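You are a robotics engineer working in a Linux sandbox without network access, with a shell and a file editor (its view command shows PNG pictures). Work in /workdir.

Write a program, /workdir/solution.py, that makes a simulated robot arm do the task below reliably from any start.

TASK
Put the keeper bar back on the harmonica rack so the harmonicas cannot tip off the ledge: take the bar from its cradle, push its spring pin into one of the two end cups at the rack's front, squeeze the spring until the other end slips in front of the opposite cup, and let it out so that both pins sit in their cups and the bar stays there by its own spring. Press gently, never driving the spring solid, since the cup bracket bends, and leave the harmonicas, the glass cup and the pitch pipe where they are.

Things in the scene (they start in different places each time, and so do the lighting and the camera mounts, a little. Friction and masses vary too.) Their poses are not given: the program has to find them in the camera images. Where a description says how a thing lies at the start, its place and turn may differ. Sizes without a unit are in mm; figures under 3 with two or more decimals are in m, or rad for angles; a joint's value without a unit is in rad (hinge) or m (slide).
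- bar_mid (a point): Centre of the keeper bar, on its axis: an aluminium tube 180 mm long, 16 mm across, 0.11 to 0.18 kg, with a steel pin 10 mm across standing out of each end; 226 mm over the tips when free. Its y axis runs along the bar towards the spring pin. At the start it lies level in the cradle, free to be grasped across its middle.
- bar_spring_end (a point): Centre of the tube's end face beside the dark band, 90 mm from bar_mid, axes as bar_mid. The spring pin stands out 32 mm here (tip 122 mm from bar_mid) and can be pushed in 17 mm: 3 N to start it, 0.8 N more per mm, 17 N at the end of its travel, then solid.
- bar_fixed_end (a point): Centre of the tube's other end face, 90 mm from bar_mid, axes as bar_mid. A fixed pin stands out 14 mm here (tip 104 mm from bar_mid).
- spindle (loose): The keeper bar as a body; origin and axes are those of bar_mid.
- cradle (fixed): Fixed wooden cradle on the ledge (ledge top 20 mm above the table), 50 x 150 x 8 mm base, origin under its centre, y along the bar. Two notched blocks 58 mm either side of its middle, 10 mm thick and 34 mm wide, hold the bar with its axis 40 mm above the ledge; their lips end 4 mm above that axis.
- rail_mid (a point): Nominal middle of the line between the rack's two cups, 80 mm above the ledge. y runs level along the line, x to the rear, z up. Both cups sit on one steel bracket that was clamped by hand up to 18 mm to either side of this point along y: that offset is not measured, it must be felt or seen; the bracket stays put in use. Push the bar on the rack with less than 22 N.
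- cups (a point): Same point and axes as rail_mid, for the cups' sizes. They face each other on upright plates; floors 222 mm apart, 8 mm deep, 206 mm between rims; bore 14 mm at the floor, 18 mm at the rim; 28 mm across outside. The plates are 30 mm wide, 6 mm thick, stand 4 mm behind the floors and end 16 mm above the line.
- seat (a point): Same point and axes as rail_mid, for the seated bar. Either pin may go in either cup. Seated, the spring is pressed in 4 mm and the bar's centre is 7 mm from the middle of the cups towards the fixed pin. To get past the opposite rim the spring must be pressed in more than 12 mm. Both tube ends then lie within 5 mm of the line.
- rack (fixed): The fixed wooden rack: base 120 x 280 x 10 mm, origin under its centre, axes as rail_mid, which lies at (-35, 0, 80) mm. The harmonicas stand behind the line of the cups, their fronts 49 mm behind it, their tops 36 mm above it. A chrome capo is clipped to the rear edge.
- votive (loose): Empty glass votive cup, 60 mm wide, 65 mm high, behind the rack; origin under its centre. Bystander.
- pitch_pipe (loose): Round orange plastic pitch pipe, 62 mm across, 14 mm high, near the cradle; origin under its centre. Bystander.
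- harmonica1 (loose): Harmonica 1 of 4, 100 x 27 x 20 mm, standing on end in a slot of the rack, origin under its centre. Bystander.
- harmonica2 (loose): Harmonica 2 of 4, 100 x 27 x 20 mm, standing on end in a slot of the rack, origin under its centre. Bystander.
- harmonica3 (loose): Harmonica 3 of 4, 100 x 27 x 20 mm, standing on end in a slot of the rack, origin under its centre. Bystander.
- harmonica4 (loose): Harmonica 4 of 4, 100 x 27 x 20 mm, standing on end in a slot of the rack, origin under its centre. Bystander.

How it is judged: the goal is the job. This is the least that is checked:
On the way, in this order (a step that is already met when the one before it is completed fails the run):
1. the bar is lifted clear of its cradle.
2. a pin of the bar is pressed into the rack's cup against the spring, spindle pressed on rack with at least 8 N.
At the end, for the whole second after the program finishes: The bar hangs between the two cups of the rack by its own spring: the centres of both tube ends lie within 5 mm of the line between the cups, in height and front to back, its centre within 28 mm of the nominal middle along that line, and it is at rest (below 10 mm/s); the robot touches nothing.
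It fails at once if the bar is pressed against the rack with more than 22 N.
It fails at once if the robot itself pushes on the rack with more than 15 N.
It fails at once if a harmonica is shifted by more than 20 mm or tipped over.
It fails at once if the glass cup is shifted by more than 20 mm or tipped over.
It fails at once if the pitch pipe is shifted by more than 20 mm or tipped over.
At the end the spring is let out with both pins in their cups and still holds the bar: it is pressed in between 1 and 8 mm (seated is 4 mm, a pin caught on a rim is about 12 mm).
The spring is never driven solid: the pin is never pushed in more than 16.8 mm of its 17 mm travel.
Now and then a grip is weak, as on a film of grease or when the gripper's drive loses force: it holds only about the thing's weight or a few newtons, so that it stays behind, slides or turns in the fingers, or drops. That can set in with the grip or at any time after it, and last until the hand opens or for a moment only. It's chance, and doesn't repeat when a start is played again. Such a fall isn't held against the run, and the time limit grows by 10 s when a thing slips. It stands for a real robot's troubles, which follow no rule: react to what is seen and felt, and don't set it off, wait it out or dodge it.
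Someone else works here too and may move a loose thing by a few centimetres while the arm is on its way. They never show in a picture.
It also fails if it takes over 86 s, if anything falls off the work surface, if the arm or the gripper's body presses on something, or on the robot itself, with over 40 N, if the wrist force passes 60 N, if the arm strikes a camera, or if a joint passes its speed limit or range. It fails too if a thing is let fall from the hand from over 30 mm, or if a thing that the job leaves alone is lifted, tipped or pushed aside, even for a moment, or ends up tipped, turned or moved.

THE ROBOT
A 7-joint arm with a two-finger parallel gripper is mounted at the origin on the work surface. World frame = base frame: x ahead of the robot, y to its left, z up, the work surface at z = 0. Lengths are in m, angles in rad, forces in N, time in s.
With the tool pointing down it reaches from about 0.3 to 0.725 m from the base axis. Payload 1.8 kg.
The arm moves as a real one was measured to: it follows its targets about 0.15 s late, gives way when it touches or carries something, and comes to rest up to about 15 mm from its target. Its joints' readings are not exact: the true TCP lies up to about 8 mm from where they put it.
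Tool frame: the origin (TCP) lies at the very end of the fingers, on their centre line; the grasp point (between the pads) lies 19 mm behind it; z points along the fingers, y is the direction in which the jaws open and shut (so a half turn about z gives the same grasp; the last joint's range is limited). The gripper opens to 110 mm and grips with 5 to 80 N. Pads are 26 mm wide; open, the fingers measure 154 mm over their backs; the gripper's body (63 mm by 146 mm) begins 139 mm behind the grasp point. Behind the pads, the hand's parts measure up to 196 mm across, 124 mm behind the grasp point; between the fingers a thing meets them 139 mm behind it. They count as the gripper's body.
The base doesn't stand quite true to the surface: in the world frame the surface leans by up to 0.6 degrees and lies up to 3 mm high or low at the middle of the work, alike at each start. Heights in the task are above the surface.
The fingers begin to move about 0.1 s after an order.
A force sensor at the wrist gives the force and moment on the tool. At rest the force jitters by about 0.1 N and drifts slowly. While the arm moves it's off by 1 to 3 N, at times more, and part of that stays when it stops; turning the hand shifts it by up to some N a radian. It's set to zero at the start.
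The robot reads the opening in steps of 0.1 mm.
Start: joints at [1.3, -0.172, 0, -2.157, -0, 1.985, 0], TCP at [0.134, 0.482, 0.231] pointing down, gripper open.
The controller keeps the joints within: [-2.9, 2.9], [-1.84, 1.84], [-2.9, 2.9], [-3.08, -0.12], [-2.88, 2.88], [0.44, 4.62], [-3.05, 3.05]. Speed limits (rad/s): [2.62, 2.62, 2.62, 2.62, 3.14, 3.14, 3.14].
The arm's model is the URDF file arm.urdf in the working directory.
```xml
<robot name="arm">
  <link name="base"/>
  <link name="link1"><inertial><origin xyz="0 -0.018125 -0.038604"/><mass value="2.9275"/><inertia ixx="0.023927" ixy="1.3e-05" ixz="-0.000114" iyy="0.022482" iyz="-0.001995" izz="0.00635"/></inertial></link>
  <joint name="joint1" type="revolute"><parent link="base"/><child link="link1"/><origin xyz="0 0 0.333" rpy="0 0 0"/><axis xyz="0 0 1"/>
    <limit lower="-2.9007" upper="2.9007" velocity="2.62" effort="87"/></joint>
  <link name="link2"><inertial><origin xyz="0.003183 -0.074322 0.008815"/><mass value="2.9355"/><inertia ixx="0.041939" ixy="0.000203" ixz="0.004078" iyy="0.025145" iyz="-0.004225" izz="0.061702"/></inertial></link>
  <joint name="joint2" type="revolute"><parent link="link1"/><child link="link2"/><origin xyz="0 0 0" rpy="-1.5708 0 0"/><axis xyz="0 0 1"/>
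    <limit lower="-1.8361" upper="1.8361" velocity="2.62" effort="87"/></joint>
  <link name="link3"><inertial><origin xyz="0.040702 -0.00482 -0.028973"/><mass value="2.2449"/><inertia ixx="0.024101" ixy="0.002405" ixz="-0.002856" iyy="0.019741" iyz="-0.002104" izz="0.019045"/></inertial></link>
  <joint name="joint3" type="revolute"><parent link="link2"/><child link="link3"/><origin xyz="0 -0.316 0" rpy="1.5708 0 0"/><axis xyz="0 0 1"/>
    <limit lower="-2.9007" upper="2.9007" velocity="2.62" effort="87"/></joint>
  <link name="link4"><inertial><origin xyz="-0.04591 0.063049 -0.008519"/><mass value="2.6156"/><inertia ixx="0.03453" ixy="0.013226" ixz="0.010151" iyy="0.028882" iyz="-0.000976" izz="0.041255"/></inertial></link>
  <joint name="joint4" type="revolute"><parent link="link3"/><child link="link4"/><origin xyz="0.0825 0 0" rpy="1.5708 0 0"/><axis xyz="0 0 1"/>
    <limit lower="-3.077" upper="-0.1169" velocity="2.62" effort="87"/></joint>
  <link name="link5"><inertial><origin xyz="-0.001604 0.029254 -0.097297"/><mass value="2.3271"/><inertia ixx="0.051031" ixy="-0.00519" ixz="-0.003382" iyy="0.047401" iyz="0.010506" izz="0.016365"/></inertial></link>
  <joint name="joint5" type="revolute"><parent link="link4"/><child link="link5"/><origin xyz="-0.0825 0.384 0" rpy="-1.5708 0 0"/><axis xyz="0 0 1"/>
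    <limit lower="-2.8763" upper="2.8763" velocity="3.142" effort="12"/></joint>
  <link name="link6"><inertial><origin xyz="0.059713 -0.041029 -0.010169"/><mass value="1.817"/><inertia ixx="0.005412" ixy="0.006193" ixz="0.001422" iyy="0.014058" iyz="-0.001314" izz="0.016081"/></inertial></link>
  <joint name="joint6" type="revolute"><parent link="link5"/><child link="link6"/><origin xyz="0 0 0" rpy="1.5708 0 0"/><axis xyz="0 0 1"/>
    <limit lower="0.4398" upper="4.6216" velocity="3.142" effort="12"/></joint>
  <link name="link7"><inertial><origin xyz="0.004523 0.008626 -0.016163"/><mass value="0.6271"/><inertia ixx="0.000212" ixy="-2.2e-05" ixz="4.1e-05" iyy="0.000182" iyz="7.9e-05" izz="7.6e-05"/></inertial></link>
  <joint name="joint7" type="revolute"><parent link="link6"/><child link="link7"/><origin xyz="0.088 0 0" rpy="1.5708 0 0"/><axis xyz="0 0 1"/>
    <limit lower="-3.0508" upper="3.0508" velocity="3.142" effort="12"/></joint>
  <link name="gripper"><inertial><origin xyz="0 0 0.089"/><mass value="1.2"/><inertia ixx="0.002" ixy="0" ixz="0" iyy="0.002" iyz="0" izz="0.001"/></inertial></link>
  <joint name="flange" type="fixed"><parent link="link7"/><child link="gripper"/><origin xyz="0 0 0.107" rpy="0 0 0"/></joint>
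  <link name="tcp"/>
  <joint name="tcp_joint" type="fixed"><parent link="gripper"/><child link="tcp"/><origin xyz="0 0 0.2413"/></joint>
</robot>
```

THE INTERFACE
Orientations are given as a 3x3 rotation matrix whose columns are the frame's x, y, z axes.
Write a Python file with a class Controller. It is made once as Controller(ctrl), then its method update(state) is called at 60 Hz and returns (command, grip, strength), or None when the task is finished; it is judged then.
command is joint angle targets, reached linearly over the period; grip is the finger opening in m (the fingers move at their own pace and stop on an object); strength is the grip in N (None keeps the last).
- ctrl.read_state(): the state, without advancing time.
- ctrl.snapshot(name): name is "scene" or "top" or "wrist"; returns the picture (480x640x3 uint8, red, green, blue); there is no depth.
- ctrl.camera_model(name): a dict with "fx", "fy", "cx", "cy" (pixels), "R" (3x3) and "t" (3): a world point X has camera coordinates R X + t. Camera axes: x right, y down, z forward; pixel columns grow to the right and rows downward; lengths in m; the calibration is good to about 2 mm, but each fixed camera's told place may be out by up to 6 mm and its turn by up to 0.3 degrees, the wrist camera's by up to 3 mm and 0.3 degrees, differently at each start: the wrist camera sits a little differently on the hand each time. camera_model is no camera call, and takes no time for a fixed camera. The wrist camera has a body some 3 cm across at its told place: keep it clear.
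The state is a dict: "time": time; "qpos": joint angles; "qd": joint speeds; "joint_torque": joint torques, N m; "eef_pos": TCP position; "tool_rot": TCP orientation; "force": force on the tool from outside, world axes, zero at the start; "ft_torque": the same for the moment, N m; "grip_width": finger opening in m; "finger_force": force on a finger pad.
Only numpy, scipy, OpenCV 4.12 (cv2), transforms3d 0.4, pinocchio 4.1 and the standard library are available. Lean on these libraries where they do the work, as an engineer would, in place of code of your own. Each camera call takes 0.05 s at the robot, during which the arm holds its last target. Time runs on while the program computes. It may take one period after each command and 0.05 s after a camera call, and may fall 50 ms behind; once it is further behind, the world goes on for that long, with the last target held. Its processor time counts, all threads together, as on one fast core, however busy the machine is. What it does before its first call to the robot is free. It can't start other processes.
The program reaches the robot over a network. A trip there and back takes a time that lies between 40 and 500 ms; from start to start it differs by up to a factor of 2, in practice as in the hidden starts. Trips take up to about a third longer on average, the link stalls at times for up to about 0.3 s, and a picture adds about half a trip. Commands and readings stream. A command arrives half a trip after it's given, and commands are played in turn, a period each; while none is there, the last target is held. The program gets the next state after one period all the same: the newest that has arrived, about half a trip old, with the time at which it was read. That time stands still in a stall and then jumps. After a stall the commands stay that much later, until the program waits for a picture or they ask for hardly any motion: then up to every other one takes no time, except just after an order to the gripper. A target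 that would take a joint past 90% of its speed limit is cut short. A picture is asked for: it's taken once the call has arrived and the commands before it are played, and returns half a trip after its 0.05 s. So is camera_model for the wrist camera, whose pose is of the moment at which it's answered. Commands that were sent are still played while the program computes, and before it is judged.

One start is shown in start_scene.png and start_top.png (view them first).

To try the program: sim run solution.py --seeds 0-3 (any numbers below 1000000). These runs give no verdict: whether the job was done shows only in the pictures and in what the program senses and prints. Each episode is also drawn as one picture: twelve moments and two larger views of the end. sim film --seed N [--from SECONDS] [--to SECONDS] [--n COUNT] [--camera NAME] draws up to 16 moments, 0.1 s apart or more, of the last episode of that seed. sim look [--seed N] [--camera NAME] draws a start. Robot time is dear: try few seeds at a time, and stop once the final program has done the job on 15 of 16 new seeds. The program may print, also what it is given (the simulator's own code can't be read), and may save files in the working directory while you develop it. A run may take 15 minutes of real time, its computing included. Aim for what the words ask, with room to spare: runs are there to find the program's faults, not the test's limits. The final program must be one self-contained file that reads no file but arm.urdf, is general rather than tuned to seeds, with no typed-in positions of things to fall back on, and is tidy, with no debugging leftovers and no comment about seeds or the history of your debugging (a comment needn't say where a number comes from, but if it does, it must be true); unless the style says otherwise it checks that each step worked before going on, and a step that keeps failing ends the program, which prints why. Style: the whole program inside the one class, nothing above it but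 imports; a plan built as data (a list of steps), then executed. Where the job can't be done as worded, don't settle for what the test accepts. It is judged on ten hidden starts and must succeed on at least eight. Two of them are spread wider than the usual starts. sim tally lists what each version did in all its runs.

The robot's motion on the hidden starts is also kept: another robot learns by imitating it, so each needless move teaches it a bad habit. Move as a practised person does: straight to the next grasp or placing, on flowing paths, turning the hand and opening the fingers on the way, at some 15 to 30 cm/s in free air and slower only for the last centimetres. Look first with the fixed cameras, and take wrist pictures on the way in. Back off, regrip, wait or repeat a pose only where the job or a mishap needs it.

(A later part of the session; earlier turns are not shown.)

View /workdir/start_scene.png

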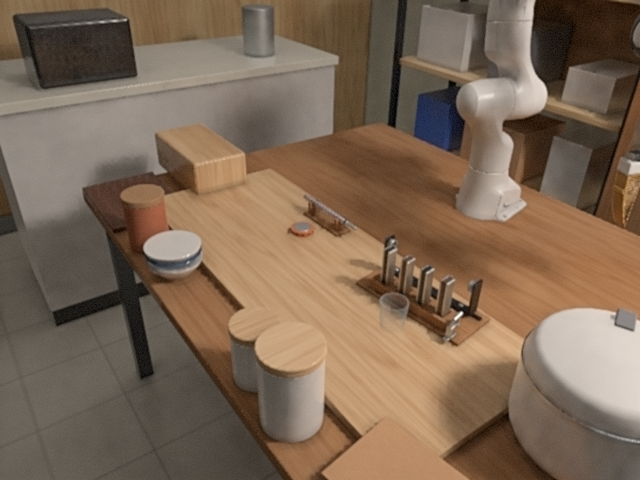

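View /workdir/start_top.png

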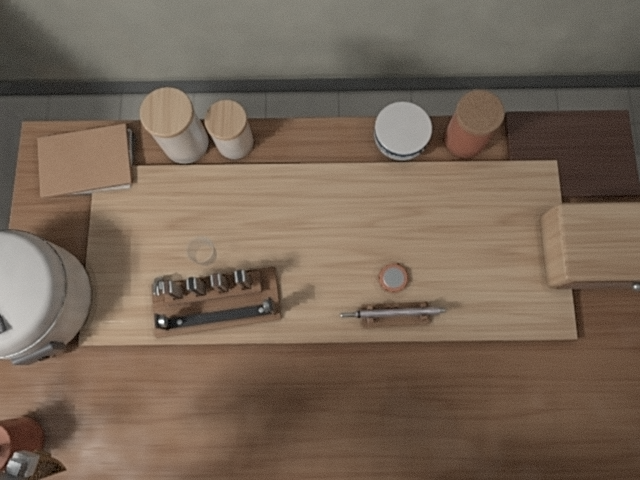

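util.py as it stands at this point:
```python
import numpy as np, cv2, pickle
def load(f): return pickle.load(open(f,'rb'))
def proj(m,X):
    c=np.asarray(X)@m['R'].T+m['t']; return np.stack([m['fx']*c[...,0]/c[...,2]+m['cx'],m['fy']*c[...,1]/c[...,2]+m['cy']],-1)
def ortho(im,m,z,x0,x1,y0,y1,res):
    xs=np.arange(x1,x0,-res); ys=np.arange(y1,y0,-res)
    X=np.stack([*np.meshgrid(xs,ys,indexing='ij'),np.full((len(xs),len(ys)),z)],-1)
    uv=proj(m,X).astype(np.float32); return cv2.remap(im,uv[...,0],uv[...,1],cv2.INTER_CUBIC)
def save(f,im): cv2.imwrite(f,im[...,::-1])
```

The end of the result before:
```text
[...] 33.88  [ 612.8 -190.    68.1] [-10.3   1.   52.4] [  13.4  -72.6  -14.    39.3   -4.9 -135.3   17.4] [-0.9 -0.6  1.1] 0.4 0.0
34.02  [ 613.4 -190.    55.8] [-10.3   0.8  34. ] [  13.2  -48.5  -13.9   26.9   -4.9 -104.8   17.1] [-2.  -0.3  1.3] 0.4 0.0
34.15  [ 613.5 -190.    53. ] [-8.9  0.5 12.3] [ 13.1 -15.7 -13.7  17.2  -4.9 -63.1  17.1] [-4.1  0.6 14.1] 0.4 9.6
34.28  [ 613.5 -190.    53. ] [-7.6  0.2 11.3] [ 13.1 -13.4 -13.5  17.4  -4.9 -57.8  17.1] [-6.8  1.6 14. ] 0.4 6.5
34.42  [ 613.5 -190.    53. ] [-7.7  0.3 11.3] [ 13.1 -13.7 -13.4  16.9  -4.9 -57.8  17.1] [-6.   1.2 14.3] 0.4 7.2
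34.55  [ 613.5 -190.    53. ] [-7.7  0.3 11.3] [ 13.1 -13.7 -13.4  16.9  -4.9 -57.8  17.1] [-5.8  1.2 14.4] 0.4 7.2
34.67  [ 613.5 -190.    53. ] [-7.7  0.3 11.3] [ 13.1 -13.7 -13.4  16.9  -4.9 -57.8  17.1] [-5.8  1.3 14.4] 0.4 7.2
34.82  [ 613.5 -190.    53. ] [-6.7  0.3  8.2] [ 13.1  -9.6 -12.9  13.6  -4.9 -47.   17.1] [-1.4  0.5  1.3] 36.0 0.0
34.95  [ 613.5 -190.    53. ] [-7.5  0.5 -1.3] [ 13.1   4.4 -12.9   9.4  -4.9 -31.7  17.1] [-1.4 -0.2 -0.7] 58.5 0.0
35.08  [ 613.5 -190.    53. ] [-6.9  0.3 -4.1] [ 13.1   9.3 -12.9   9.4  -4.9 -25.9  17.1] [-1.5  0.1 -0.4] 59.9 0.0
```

```bash
cd /workdir; cat > ident.py <<'E'
from util import *
import pinocchio as pin
np.set_printoptions(precision=3,suppress=True,linewidth=200)
m=pin.buildModelFromUrdf('arm.urdf'); dd=m.createData(); f=m.getFrameId('tcp')
d=load('data/p1.pk');L=d['log']
for l in L[1000:1500:20]: print('%.2f'%l['time'],(l['cmd']-l['qpos'])*1e3,l['joint_torque']-pin.computeGeneralizedGravity(m,dd,l['qpos']))
t=np.array([l['time'] for l in L]); print(np.unique(np.round(np.diff(t)*120),return_counts=True))
E
python ident.py
```

```text
20.55 [  2.85   16.487   2.14   32.617   4.938 -36.139 -11.427] [ 0.488 -0.184  0.598  1.95   0.15  -0.709 -0.414]
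20.88 [  5.213  16.432   0.084  33.09    4.938 -37.636  -6.619] [ 0.43  -0.279  0.427  1.95   0.238 -0.75  -0.283]
21.22 [  5.496  16.465   0.062  33.567   4.938 -39.085  -1.85 ] [ 0.456 -0.267  0.442  1.948  0.262 -0.777 -0.18 ]
21.54 [  4.616  15.281   0.059  32.126   4.938 -38.921   1.706] [ 0.437 -0.249  0.411  1.945  0.274 -0.805 -0.061]
21.88 [  1.339  10.205   0.061  25.998   4.935 -37.398   1.472] [ 0.317 -0.358  0.282  1.944  0.295 -0.801 -0.028]
22.22 [ -3.407   4.174   0.06   18.356   4.934 -35.046  -3.275] [-0.276 -0.492 -0.206  1.745  0.236 -0.798 -0.053]
22.55 [ -8.015  -1.676   0.065  10.982   4.937 -31.321  -8.06 ] [-1.35  -0.854 -1.177  1.33   0.192 -0.79  -0.094]
22.88 [ -8.206  -7.488   0.192   3.684   4.939 -27.586 -12.877] [-1.164 -1.238 -0.955  0.923  0.123 -0.771 -0.263]
23.22 [ -8.759 -13.264   0.192  -3.538   4.94  -23.928 -17.73 ] [-1.209 -1.623 -1.013  0.53   0.083 -0.759 -0.367]
23.55 [ -6.295 -15.849   0.193  -6.768   4.939 -21.042 -19.925] [-1.218 -2.01  -0.994  0.141  0.037 -0.799 -0.462]
23.88 [ -5.956 -13.164   0.194  -3.414   4.94  -20.993 -21.205] [-1.09  -2.044 -0.858  0.127  0.058 -0.777 -0.464]
24.06 [ -9.534  -5.474   0.191   6.211   4.938 -22.931 -24.828] [-1.308 -1.935 -1.081  0.274  0.049 -0.762 -0.488]
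24.54 [-10.557   2.237   0.194  15.914   4.938 -24.918 -26.377] [-1.317 -1.651 -1.081  0.871  0.038 -0.653 -0.49 ]
24.88 [-10.305   9.972   0.192  25.694   4.935 -26.966 -26.234] [-1.138 -1.259 -0.961  1.591  0.046 -0.469 -0.491]
25.22 [-10.394  17.727   0.193  34.713   4.938 -29.065 -26.288] [-1.208 -0.671 -1.02   1.994  0.059 -0.377 -0.5  ]
25.54 [ -7.419  17.5     0.193  31.843   4.937 -29.387 -23.352] [-1.203 -0.089 -0.99   1.919  0.042 -0.446 -0.511]
25.88 [ -2.452   5.185   0.194  17.67    4.937 -28.011 -18.393] [-1.103 -0.462 -0.877  1.941  0.047 -0.485 -0.479]
26.22 [  1.086  -2.913   0.194   7.609   4.937 -25.935 -14.854] [-0.198 -0.729 -0.1    1.263  0.115 -0.647 -0.455]
26.55 [  4.434 -10.634   0.188  -2.132   4.938 -23.839 -11.279] [ 0.588 -1.115  0.569  0.547  0.154 -0.814 -0.427]
26.88 [  4.465 -18.333   0.038 -11.798   4.939 -19.154  -7.675] [ 0.443 -1.613  0.43   0.006  0.217 -0.802 -0.298]
27.21 [  4.63  -24.862   0.036 -18.249   4.937 -16.554  -4.579] [ 0.342 -2.261  0.307  0.067  0.203 -0.75  -0.259]
27.55 [  2.637 -24.617   0.036 -16.217   4.939 -16.554  -4.578] [ 0.457 -2.898  0.488 -0.034  0.256 -0.743 -0.158]
27.88 [  1.29  -25.079   0.037  -9.133   4.937 -24.317  -4.579] [ 0.327 -2.866  0.315  0.201  0.241 -0.791 -0.185]
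28.22 [  1.291 -22.368   0.035  -4.437   4.939 -28.34   -4.582] [ 0.357 -2.646  0.296  0.461  0.25  -0.804 -0.159]
28.42 [  1.291 -21.864   0.036   0.342   4.937 -33.374  -4.581] [ 0.344 -2.671  0.319  0.7    0.254 -0.796 -0.168]
(array([ 0.,  1.,  2.,  3.,  9., 11., 22., 26., 29., 32., 40., 41., 42., 79.]), array([  57,  281, 1244,  276,    1,    1,    1,    1,    1,    1,    3,    4,    3,    1]))
```

```bash
cd /workdir; cat > ident.py <<'E'
from util import *
import pinocchio as pin
from scipy.optimize import least_squares
from scipy.signal import savgol_filter
np.set_printoptions(precision=3,suppress=True,linewidth=200)
m=pin.buildModelFromUrdf('arm.urdf'); dd=m.createData(); f=m.getFrameId('tcp')
d=load('data/p1.pk');L=d['log']
t=np.array([l['time'] for l in L]); g=lambda k:np.array([l[k] for l in L])
q,qd,cmd,tau=g('qpos'),g('qd'),g('cmd'),g('joint_torque')
off=t-np.arange(len(t))/60
from scipy.ndimage import median_filter
T=np.arange(len(t))/60+median_filter(off,61,mode='nearest')
tau=tau-np.array([pin.computeGeneralizedGravity(m,dd,x) for x in q])
J=np.array([pin.computeFrameJacobian(m,dd,x,f,pin.LOCAL_WORLD_ALIGNED).copy() for x in q])
ok=(t>1)&(t<24)&~((t>7.3)&(t<9.5))
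for dz in (0,0.12,0.2413):
  Jf=J.copy(); r=-dz*g('tool_rot')[:,:,2]; Jf[:,:3]+=np.cross(J[:,3:],r[:,:,None],axis=1)
  A=np.einsum('nki,nkj->nij',Jf[:,:3],Jf[:,:3]);B=np.einsum('nki,nkj->nij',Jf[:,3:],Jf[:,3:])
  for dl in (0.08,0.11,0.13,0.15,0.18,0.21):
    e=np.stack([np.interp(t,T+dl,cmd[:,j]) for j in range(7)],1)-q
    I=np.eye(7)
    X=np.concatenate([e[:,:,None]*I,A@e[:,:,None],B@e[:,:,None],-qd[:,:,None]*I,-A@qd[:,:,None],-B@qd[:,:,None],np.ones_like(e)[:,:,None]*I],2)[ok].reshape(-1,25)
    y=tau[ok].ravel(); x=np.linalg.lstsq(X,y,rcond=None)[0]
    print(dz,dl,'%.3f'%np.std(X@x-y),x[:9],x[9:18],x[18:])
print(np.std(tau[ok],0))
E
python ident.py
```

```text
0 0.08 0.517 [  24.446   43.738   65.37     2.828 -120.35    22.566   12.787  128.037   -2.349] [ 6.577  7.867 -9.53   0.804 14.314  3.81   2.862 13.678 -2.44 ] [-0.422 -0.998 -0.432  0.769  0.728  0.132 -0.129]
0 0.11 0.482 [ 31.245  52.431  68.195   6.456 -97.479  25.33   17.853 162.551  -4.346] [ 7.237  8.824 -9.091  1.836 13.763  4.322  3.357 15.827 -2.505] [-0.405 -0.88  -0.45   0.721  0.628  0.143 -0.104]
0 0.13 0.458 [ 35.214  59.209  70.394   9.817 -79.193  27.254  21.867 193.403  -5.958] [ 7.366  9.412 -8.888  2.671 13.102  4.627  3.616 17.286 -2.501] [-0.399 -0.781 -0.466  0.678  0.549  0.149 -0.085]
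0 0.15 0.436 [ 37.211  66.725  72.846  14.037 -57.861  29.181  26.136 231.318  -7.78 ] [ 7.05   9.903 -8.91   3.598 12.098  4.872  3.745 18.44  -2.442] [-0.404 -0.666 -0.484  0.624  0.456  0.153 -0.065]
0 0.18 0.419 [ 33.596  78.964  76.733  21.498 -20.61   31.864  32.077 296.034 -10.682] [ 5.632 10.3   -9.802  4.932  9.805  5.     3.554 18.178 -2.23 ] [-0.441 -0.474 -0.514  0.533  0.292  0.155 -0.038]
0 0.21 0.433 [ 22.384  90.925  80.191  28.274  19.674  33.942  36.324 354.096 -13.239] [  3.709  10.009 -12.11    5.68    6.738   4.68    2.863  13.75   -1.859] [-0.508 -0.298 -0.542  0.456  0.115  0.157 -0.018]
0.12 0.08 0.477 [  15.085   37.303   68.499    2.629 -101.343   22.427   10.088  176.296    2.324] [ 4.925  6.946  0.955  0.945  9.804  3.48   2.502 19.095 -1.786] [-0.439 -0.956 -0.386  0.725  0.64   0.122 -0.143]
0.12 0.11 0.428 [ 20.423  43.697  69.768   5.855 -83.509  25.339  13.912 231.007   1.391] [ 5.538  7.636  1.636  1.942  9.679  4.01   2.824 23.169 -1.625] [-0.42  -0.816 -0.392  0.652  0.564  0.129 -0.121]
0.12 0.13 0.389 [ 24.397  48.346  70.427   8.817 -69.623  27.382  16.709 281.779   0.817] [ 5.833  8.022  1.945  2.749  9.42   4.332  2.943 26.188 -1.416] [-0.406 -0.694 -0.396  0.584  0.506  0.13  -0.104]
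0.12 0.15 0.346 [ 28.112  53.187  70.767  12.504 -53.726  29.429  19.39  346.908   0.375] [ 5.914  8.317  1.931  3.649  8.915  4.597  2.923 29.04  -1.111] [-0.393 -0.547 -0.399  0.496  0.438  0.128 -0.087]
0.12 0.18 0.285 [ 31.21   60.992  70.402  18.889 -25.474  32.285  22.503 466.626   0.042] [ 5.408  8.609  0.689  4.952  7.4    4.773  2.576 30.729 -0.54 ] [-0.382 -0.284 -0.401  0.335  0.315  0.117 -0.065]
0.12 0.21 0.269 [ 28.931  70.407  69.287  24.113   8.842  34.663  24.358 584.449  -0.214] [ 4.16   8.768 -2.663  5.662  4.735  4.507  1.944 25.447 -0.033] [-0.392 -0.017 -0.401  0.183  0.166  0.104 -0.049]
0.2413 0.08 0.447 [  6.92   28.411  71.53    5.684  -8.391  19.352   7.672 213.438   6.688] [ 3.398  6.024 10.588  1.535 -3.004  2.069  2.273 22.492 -1.503] [-0.417 -0.923 -0.302  0.702  0.208  0.102 -0.162]
0.2413 0.11 0.389 [ 10.928  31.334  70.824   9.345   1.724  21.523  10.169 283.208   6.95 ] [ 3.926  6.372 11.061  2.541 -2.553  2.373  2.413 27.956 -1.124] [-0.383 -0.769 -0.284  0.613  0.165  0.099 -0.142]
0.2413 0.13 0.339 [ 14.676  32.587  69.575  12.498   7.941  22.866  11.594 349.114   7.58 ] [ 4.297  6.474 11.159  3.308 -2.138  2.5    2.375 32.113 -0.716] [-0.35  -0.634 -0.266  0.527  0.139  0.092 -0.129]
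0.2413 0.15 0.278 [ 19.361  32.814  67.329  16.139  13.207  23.99   12.392 435.819   8.797] [ 4.616  6.453 10.867  4.103 -1.624  2.536  2.179 36.281 -0.166] [-0.307 -0.466 -0.239  0.414  0.115  0.077 -0.117]
0.2413 0.18 0.164 [ 27.111  31.403  61.681  21.557  19.565  25.094  11.834 603.327  11.783] [ 4.723  6.36   9.012  5.073 -0.875  2.361  1.611 39.791  0.81 ] [-0.226 -0.157 -0.182  0.196  0.084  0.041 -0.103]
0.2413 0.21 0.084 [ 31.996  31.454  54.561  24.224  29.169  25.806  10.074 779.137  14.946] [ 3.997  6.698  4.524  5.249 -0.794  1.897  0.977 34.309  1.56 ] [-0.151  0.172 -0.119 -0.024  0.039  0.001 -0.096]
[0.991 1.689 1.164 1.054 0.29  0.862 0.402]
```

```bash
cd /workdir; cat >> ident.py <<'E'
print('----')
Kq=np.array([40,30,50,25,35,25,10.]);Dq=np.array([4,6,5,5,3,2,1.])
for lo,hi in((1,3.7),(4.1,5.2),(5.7,6.9),(10.3,12.4),(12.8,13.8),(15.7,16.7),(18.5,24),(31.5,34)):
  o=(t>lo)&(t<hi); r=[]
  for dl in np.arange(0.1,0.5,0.005):
    e=np.stack([np.interp(t,T+dl,cmd[:,j]) for j in range(7)],1)-q
    p=Kq*e-Dq*qd+((750*A+15*B)@e[:,:,None]-(37*A+2*B)@qd[:,:,None])[:,:,0]
    r.append((np.std((tau-p)[o],0).mean(),dl,(tau-p)[o].mean(0)))
  print(lo,hi,min(r,key=lambda x:x[0]))
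# friction
tu,iu=np.unique(t,return_index=True); tg=np.arange(1,34,1/120)
qdg=np.stack([np.interp(tg,tu,qd[iu,j]) for j in range(7)],1); qdd=savgol_filter(qdg,11,2,deriv=1,delta=1/120,axis=0)
qdd=np.stack([np.interp(t,tg,qdd[:,j]) for j in range(7)],1)
res=tau-np.array([pin.rnea(m,dd,a,b,c)-pin.computeGeneralizedGravity(m,m.createData(),a) for a,b,c in zip(q,qd,qdd)])
ok=(t>1)&(t<34)&~((t>7.3)&(t<9.5))&(np.gradient(t)<0.03)
for j in range(7):
    o=ok&(abs(qd[:,j])>0.012)
    X=np.c_[np.sign(qd[o,j]),qd[o,j],qdd[o,j],np.ones(o.sum())]; x=np.linalg.lstsq(X,res[o,j],rcond=None)[0]; print(j,o.sum(),x,np.std(X@x-res[o,j]))
    print('   ',[round(np.median(res[ok&(qd[:,j]>a)&(qd[:,j]<b),j]),2) if (ok&(qd[:,j]>a)&(qd[:,j]<b)).any() else None for a,b in zip([-2,-.3,-.1,-.04,-.01,.01,.04,.1,.3],[-.3,-.1,-.04,-.01,.01,.04,.1,.3,2])])
E
python ident.py | sed -n '/----/,$p' | sed 's/np.float64//g'
```

```text
----
1 3.7 ((0.1423926552475681), (0.2050000000000001), array([ 0.425, -0.029, -0.072, -0.033,  0.007,  0.001, -0.143]))
4.1 5.2 ((0.04286532348324769), (0.1950000000000001), array([-0.043, -0.005,  0.008,  0.102,  0.02 ,  0.016, -0.093]))
5.7 6.9 ((0.05364720498633474), (0.2000000000000001), array([-0.074,  0.069, -0.016,  0.041,  0.013,  0.022, -0.095]))
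10.3 12.4 ((0.08589569825356329), (0.2100000000000001), array([-0.065,  0.158,  0.141,  0.046,  0.06 , -0.008,  0.004]))
12.8 13.8 ((0.05028253792782749), (0.2050000000000001), array([-0.158,  0.068, -0.19 ,  0.002,  0.013,  0.007, -0.097]))
15.7 16.7 ((0.04425815900151846), (0.2000000000000001), array([-0.218,  0.129, -0.165,  0.066,  0.005, -0.001, -0.09 ]))
18.5 24 ((0.037505943622091774), (0.2050000000000001), array([-0.122,  0.09 , -0.12 ,  0.012,  0.011, -0.   , -0.09 ]))
31.5 34 ((0.12996217502570545), (0.2000000000000001), array([ 0.035,  0.035, -0.126, -0.001, -0.002,  0.008, -0.143]))
0 541 [ 0.724 -0.546  0.153 -0.34 ] 0.1968511105607109
    [(-0.48), (-1.05), (-1.13), (-1.2), (-0.47), (0.45), (0.32), (0.36), (-0.03)]
1 727 [ 1.113  0.069  0.335 -1.537] 0.24868287346412538
    [(-2.64), (-2.75), (-2.66), (-2.68), (-1.33), (-0.27), (-0.54), (-0.53), (-0.44)]
2 291 [ 0.703 -2.305  0.62  -0.122] 0.3761005462201787
    [None, None, (-0.73), (-0.94), (0.22), (0.76), (0.29), None, None]
3 653 [0.931 0.036 0.05  1.013] 0.1467314139781572
    [(0.09), (0.07), (0.1), (-0.02), (0.88), (1.95), (2.04), (1.97), (1.97)]
4 8 [ 0.407 -1.397 -0.029 -0.407] 0.006593318726970913
    [None, None, None, (-0.79), (0.17), None, None, None, None]
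5 499 [0.892 0.1   0.066 0.192] 0.10771327235132028
    [(-0.84), (-0.61), (-0.58), (-0.79), (-0.5), (1.03), (1.06), (1.14), (1.04)]
6 395 [0.505 0.002 0.044 0.005] 0.019007257313679204
    [(-0.48), (-0.46), (-0.49), (-0.5), (-0.31), (0.5), (0.47), (0.49), (0.53)]
```

```bash
cd /workdir; python -c "
from util import *
d=load('data/p1.pk');P={p['tag']:p['im'] for p in d['pics']}
z=lambda im,x,y,w,h,s:cv2.resize(im[y:y+h,x:x+w],None,fx=s,fy=s,interpolation=cv2.INTER_CUBIC)
a=np.hstack([z(P['bar10'],295,65,80,130,5),z(P['bar10'],300,270,80,130,5),z(P['held'],315,30,80,130,5),z(P['bar5'],315,300,80,130,5)])
b=np.hstack([z(P['rack8'],300,80,100,100,5),z(P['rack3'],305,70,100,100,5),z(P['rack0f'],415,55,120,100,5)])
save('m.png',np.vstack([a,b]))"
```

View /workdir/m.png

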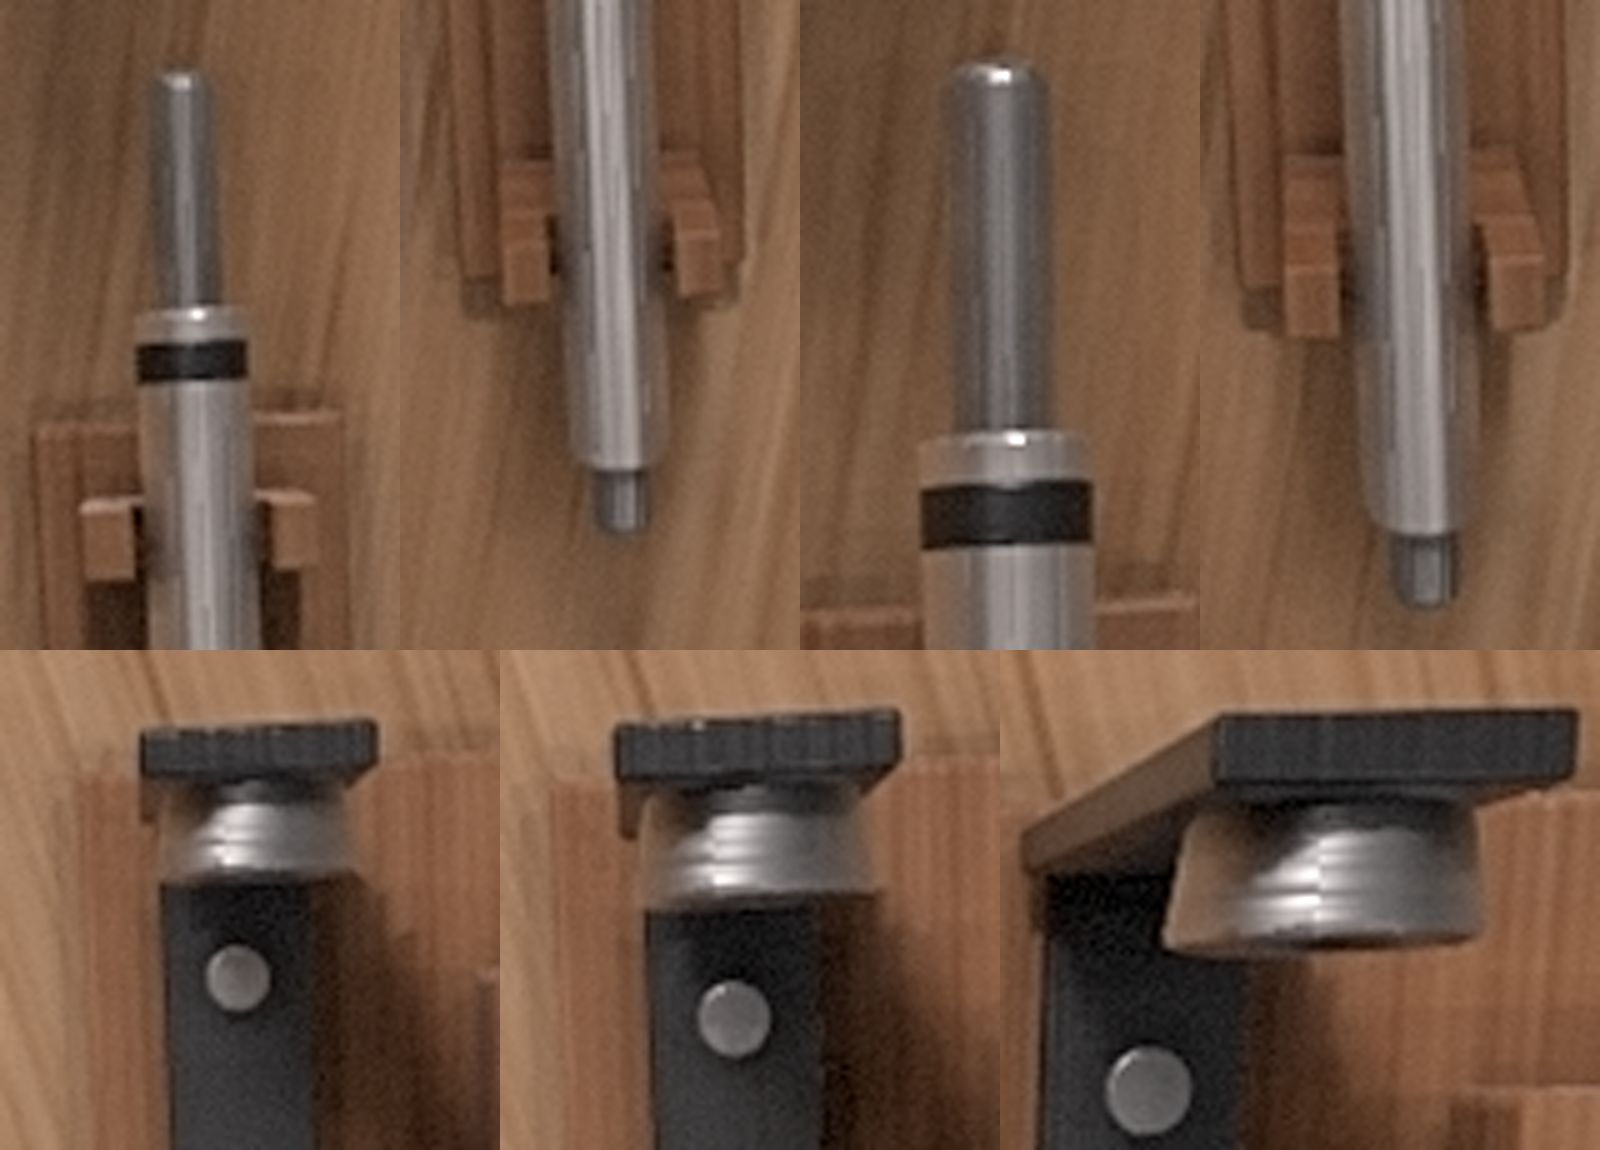

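```bash
cd /workdir; cat > dims.py <<'E'
from util import *
from scipy.optimize import least_squares
from scipy.ndimage import map_coordinates
from scipy.spatial.transform import Rotation as Rot
np.set_printoptions(precision=2,suppress=True,linewidth=200)
d=load('data/p1.pk');P={p['tag']:p for p in d['pics']}
def line(a,b,n): return np.linspace(a,b,n)
def rack(p,cam):
    pw,py,sw,sz,ky,kr,kz=p[6:]
    a=np.linspace(0,2*np.pi,20)
    return [line([py,-12,16],[py,12,16],12),line([119.8,pw,16],[116,pw,16],5),line([116,-pw,16],[119.8,-pw,16],5),line([80,sw,sz],[30,sw,sz],15),line([30,-sw,sz],[80,-sw,sz],15),np.c_[ky+kr*np.cos(a),-kr*np.sin(a),kz+0*a]]
def bar(p,cam):
    b0,b1,r,e=p[6:]
    a=np.linspace(-.9,.9,10); arc=lambda x,r:np.c_[x+0*a,r*np.sin(a),r*np.cos(a)]
    return [arc(b1,r),arc(b0,r)[::-1],line([b1-1,r,0],[b0+1,r,0],5),line([b0+1,-r,0],[b1-1,-r,0],5),arc(e,8)[2:-2],arc(90,8)[::-1][2:-2]]
def uv(model,p,m):
    R=Rot.from_euler('ZYX',p[3:6],degrees=True).as_matrix()
    E=[proj(m,(e@R.T+p[:3])/1e3) for e in model(p,None)]
    t=np.vstack([np.gradient(e,axis=0) for e in E]); t/=np.linalg.norm(t,axis=1)[:,None]
    return np.vstack(E),np.c_[-t[:,1],t[:,0]]
def fit(model,p0,sd,tags,ws):
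    p=p0.copy()
    for w in ws:
        M=[]
        for tg in tags:
            L=cv2.GaussianBlur(cv2.cvtColor(P[tg]['im'],cv2.COLOR_RGB2GRAY).astype(np.float32),(0,0),.7)
            u,n=uv(model,p,P[tg]['m']); s=np.arange(-w,w+.01,.1)
            X=u[:,None]+s[None,:,None]*n[:,None]; g=lambda X:map_coordinates(L,[X[...,1],X[...,0]],order=3)
            G=g(X+.5*n[:,None])-g(X-.5*n[:,None]); k=G.argmax(1); M.append((u+s[k][:,None]*n,n,(G.max(1)>3)&(u[:,1]<445)))
        r=least_squares(lambda p:np.concatenate([((uv(model,p,P[tg]['m'])[0]-a)*n).sum(1)*o/.3 for tg,(a,n,o) in zip(tags,M)]+[(p-p0)/sd]),p,loss='soft_l1'); p=r.x
    print(p,'\n',np.sqrt(np.diag(np.linalg.inv(r.jac.T@r.jac))),np.median(abs(r.fun))*.3)
    o=[]
    for tg in tags:
        im=cv2.resize(P[tg]['im'],None,fx=3,fy=3,interpolation=cv2.INTER_CUBIC); u=uv(model,p,P[tg]['m'])[0]
        for x in u: cv2.circle(im,tuple(np.round(x*3+1).astype(int)),1,(0,255,0),-1)
        c=int(u[:,0].mean()*3); o.append(im[100:1350 if model is bar else 800,c-190:c+190])
    return np.hstack(o)
def tri(pts):
    r=least_squares(lambda X:np.concatenate([proj(P[t]['m'],X)-u for t,u in pts.items()]),[.5,0,.05]); print(r.x*1e3,r.fun); return r.x*1e3
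k=tri({'rack8':(347.2,145.2),'rack3':(351.2,143.2),'rack0f':(444.3,142.4)})
c=tri({'rack8':(351.5,94.3),'rack3':(356.3,82),'rack0f':(494.3,66.8)})
h=np.degrees(np.arctan2(*(c-k)[1::-1])); print(h); h=72; e=np.array([np.cos(np.radians(h)),np.sin(np.radians(h)),0])
a=fit(rack,np.r_[c-121*e-[0,0,16],h,0,0,15,121,12,k[2]-c[2]+14,121-(c-k)@e,5,k[2]-c[2]+16],np.r_[9,9,9,3,.3,.3,2,.01,3,5,5,2,5],['rack8f','rack8','rack3','rack3f','rack0f'],[6,4,2,2])
k=tri({'bar10':(333.1,136.8),'bar5':(348.7,139.5),'bar0':(346,132.5)})
h=np.radians(101.5); m=P['bar10']['m']; ray=m['R'].T@[(333.1-m['cx'])/m['fx'],(136.8-m['cy'])/m['fx'],1]; C=-m['R'].T@m['t']; k=(C+ray*(0.068-C[2])/ray[2])*1e3
b=fit(bar,np.r_[k-82*np.array([np.cos(h),np.sin(h),0])-[0,0,8],101.5,0,0,79,85,8.2,-90],np.r_[9,9,9,3,.3,.01,3,3,1,.01],['bar10','bar5','bar0'],[6,4,2,2])
save('m.png',np.vstack([a,np.pad(b,((0,0),(0,a.shape[1]-b.shape[1]),(0,0)))]))
# straightness of the ledge edge
for tg in('bar10',):
    L=P[tg]['im'][...,1].astype(float); v=np.arange(5,400,5); u=[]
    for y in v:
        g=np.diff(cv2.GaussianBlur(L,(0,0),1)[y,70:115]); i=g.argmax(); u.append(i+(g[i-1]-g[i+1])/2/(g[i-1]-2*g[i]+g[i+1]))
    print(np.polyfit((v-200)/200,u,2))
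E
python dims.py
```

View /workdir/m.png

```text
[536.45 239.9   40.53] [-0.58 -2.22  0.52 -1.23 -0.12  2.69]
[545.22 270.58 115.78] [-0.95 -2.98  0.2  -1.27  0.36  3.01]
74.04452177420639
[514.36 153.69  92.26  75.03  -3.34  -0.91  15.   121.    14.5  -59.96  85.18   5.06 -63.64] 
 [0.43 0.4  2.47 0.18 1.2  0.15 0.06 0.01 0.04 1.37 1.66 0.06 1.25] 0.6891000176491787
[ 586.82 -119.48  124.15] [ 2.   -1.38  0.55 -0.42 -1.52  1.06]
[ 604.14 -197.03   94.46  102.77  -15.38   -0.     81.66   86.01    6.35  -90.  ] 
 [0.31 0.21 1.45 0.21 0.57 0.01 0.09 0.07 0.09 0.01] 0.5649753904984574
[-0.07 -8.08 20.99]
```

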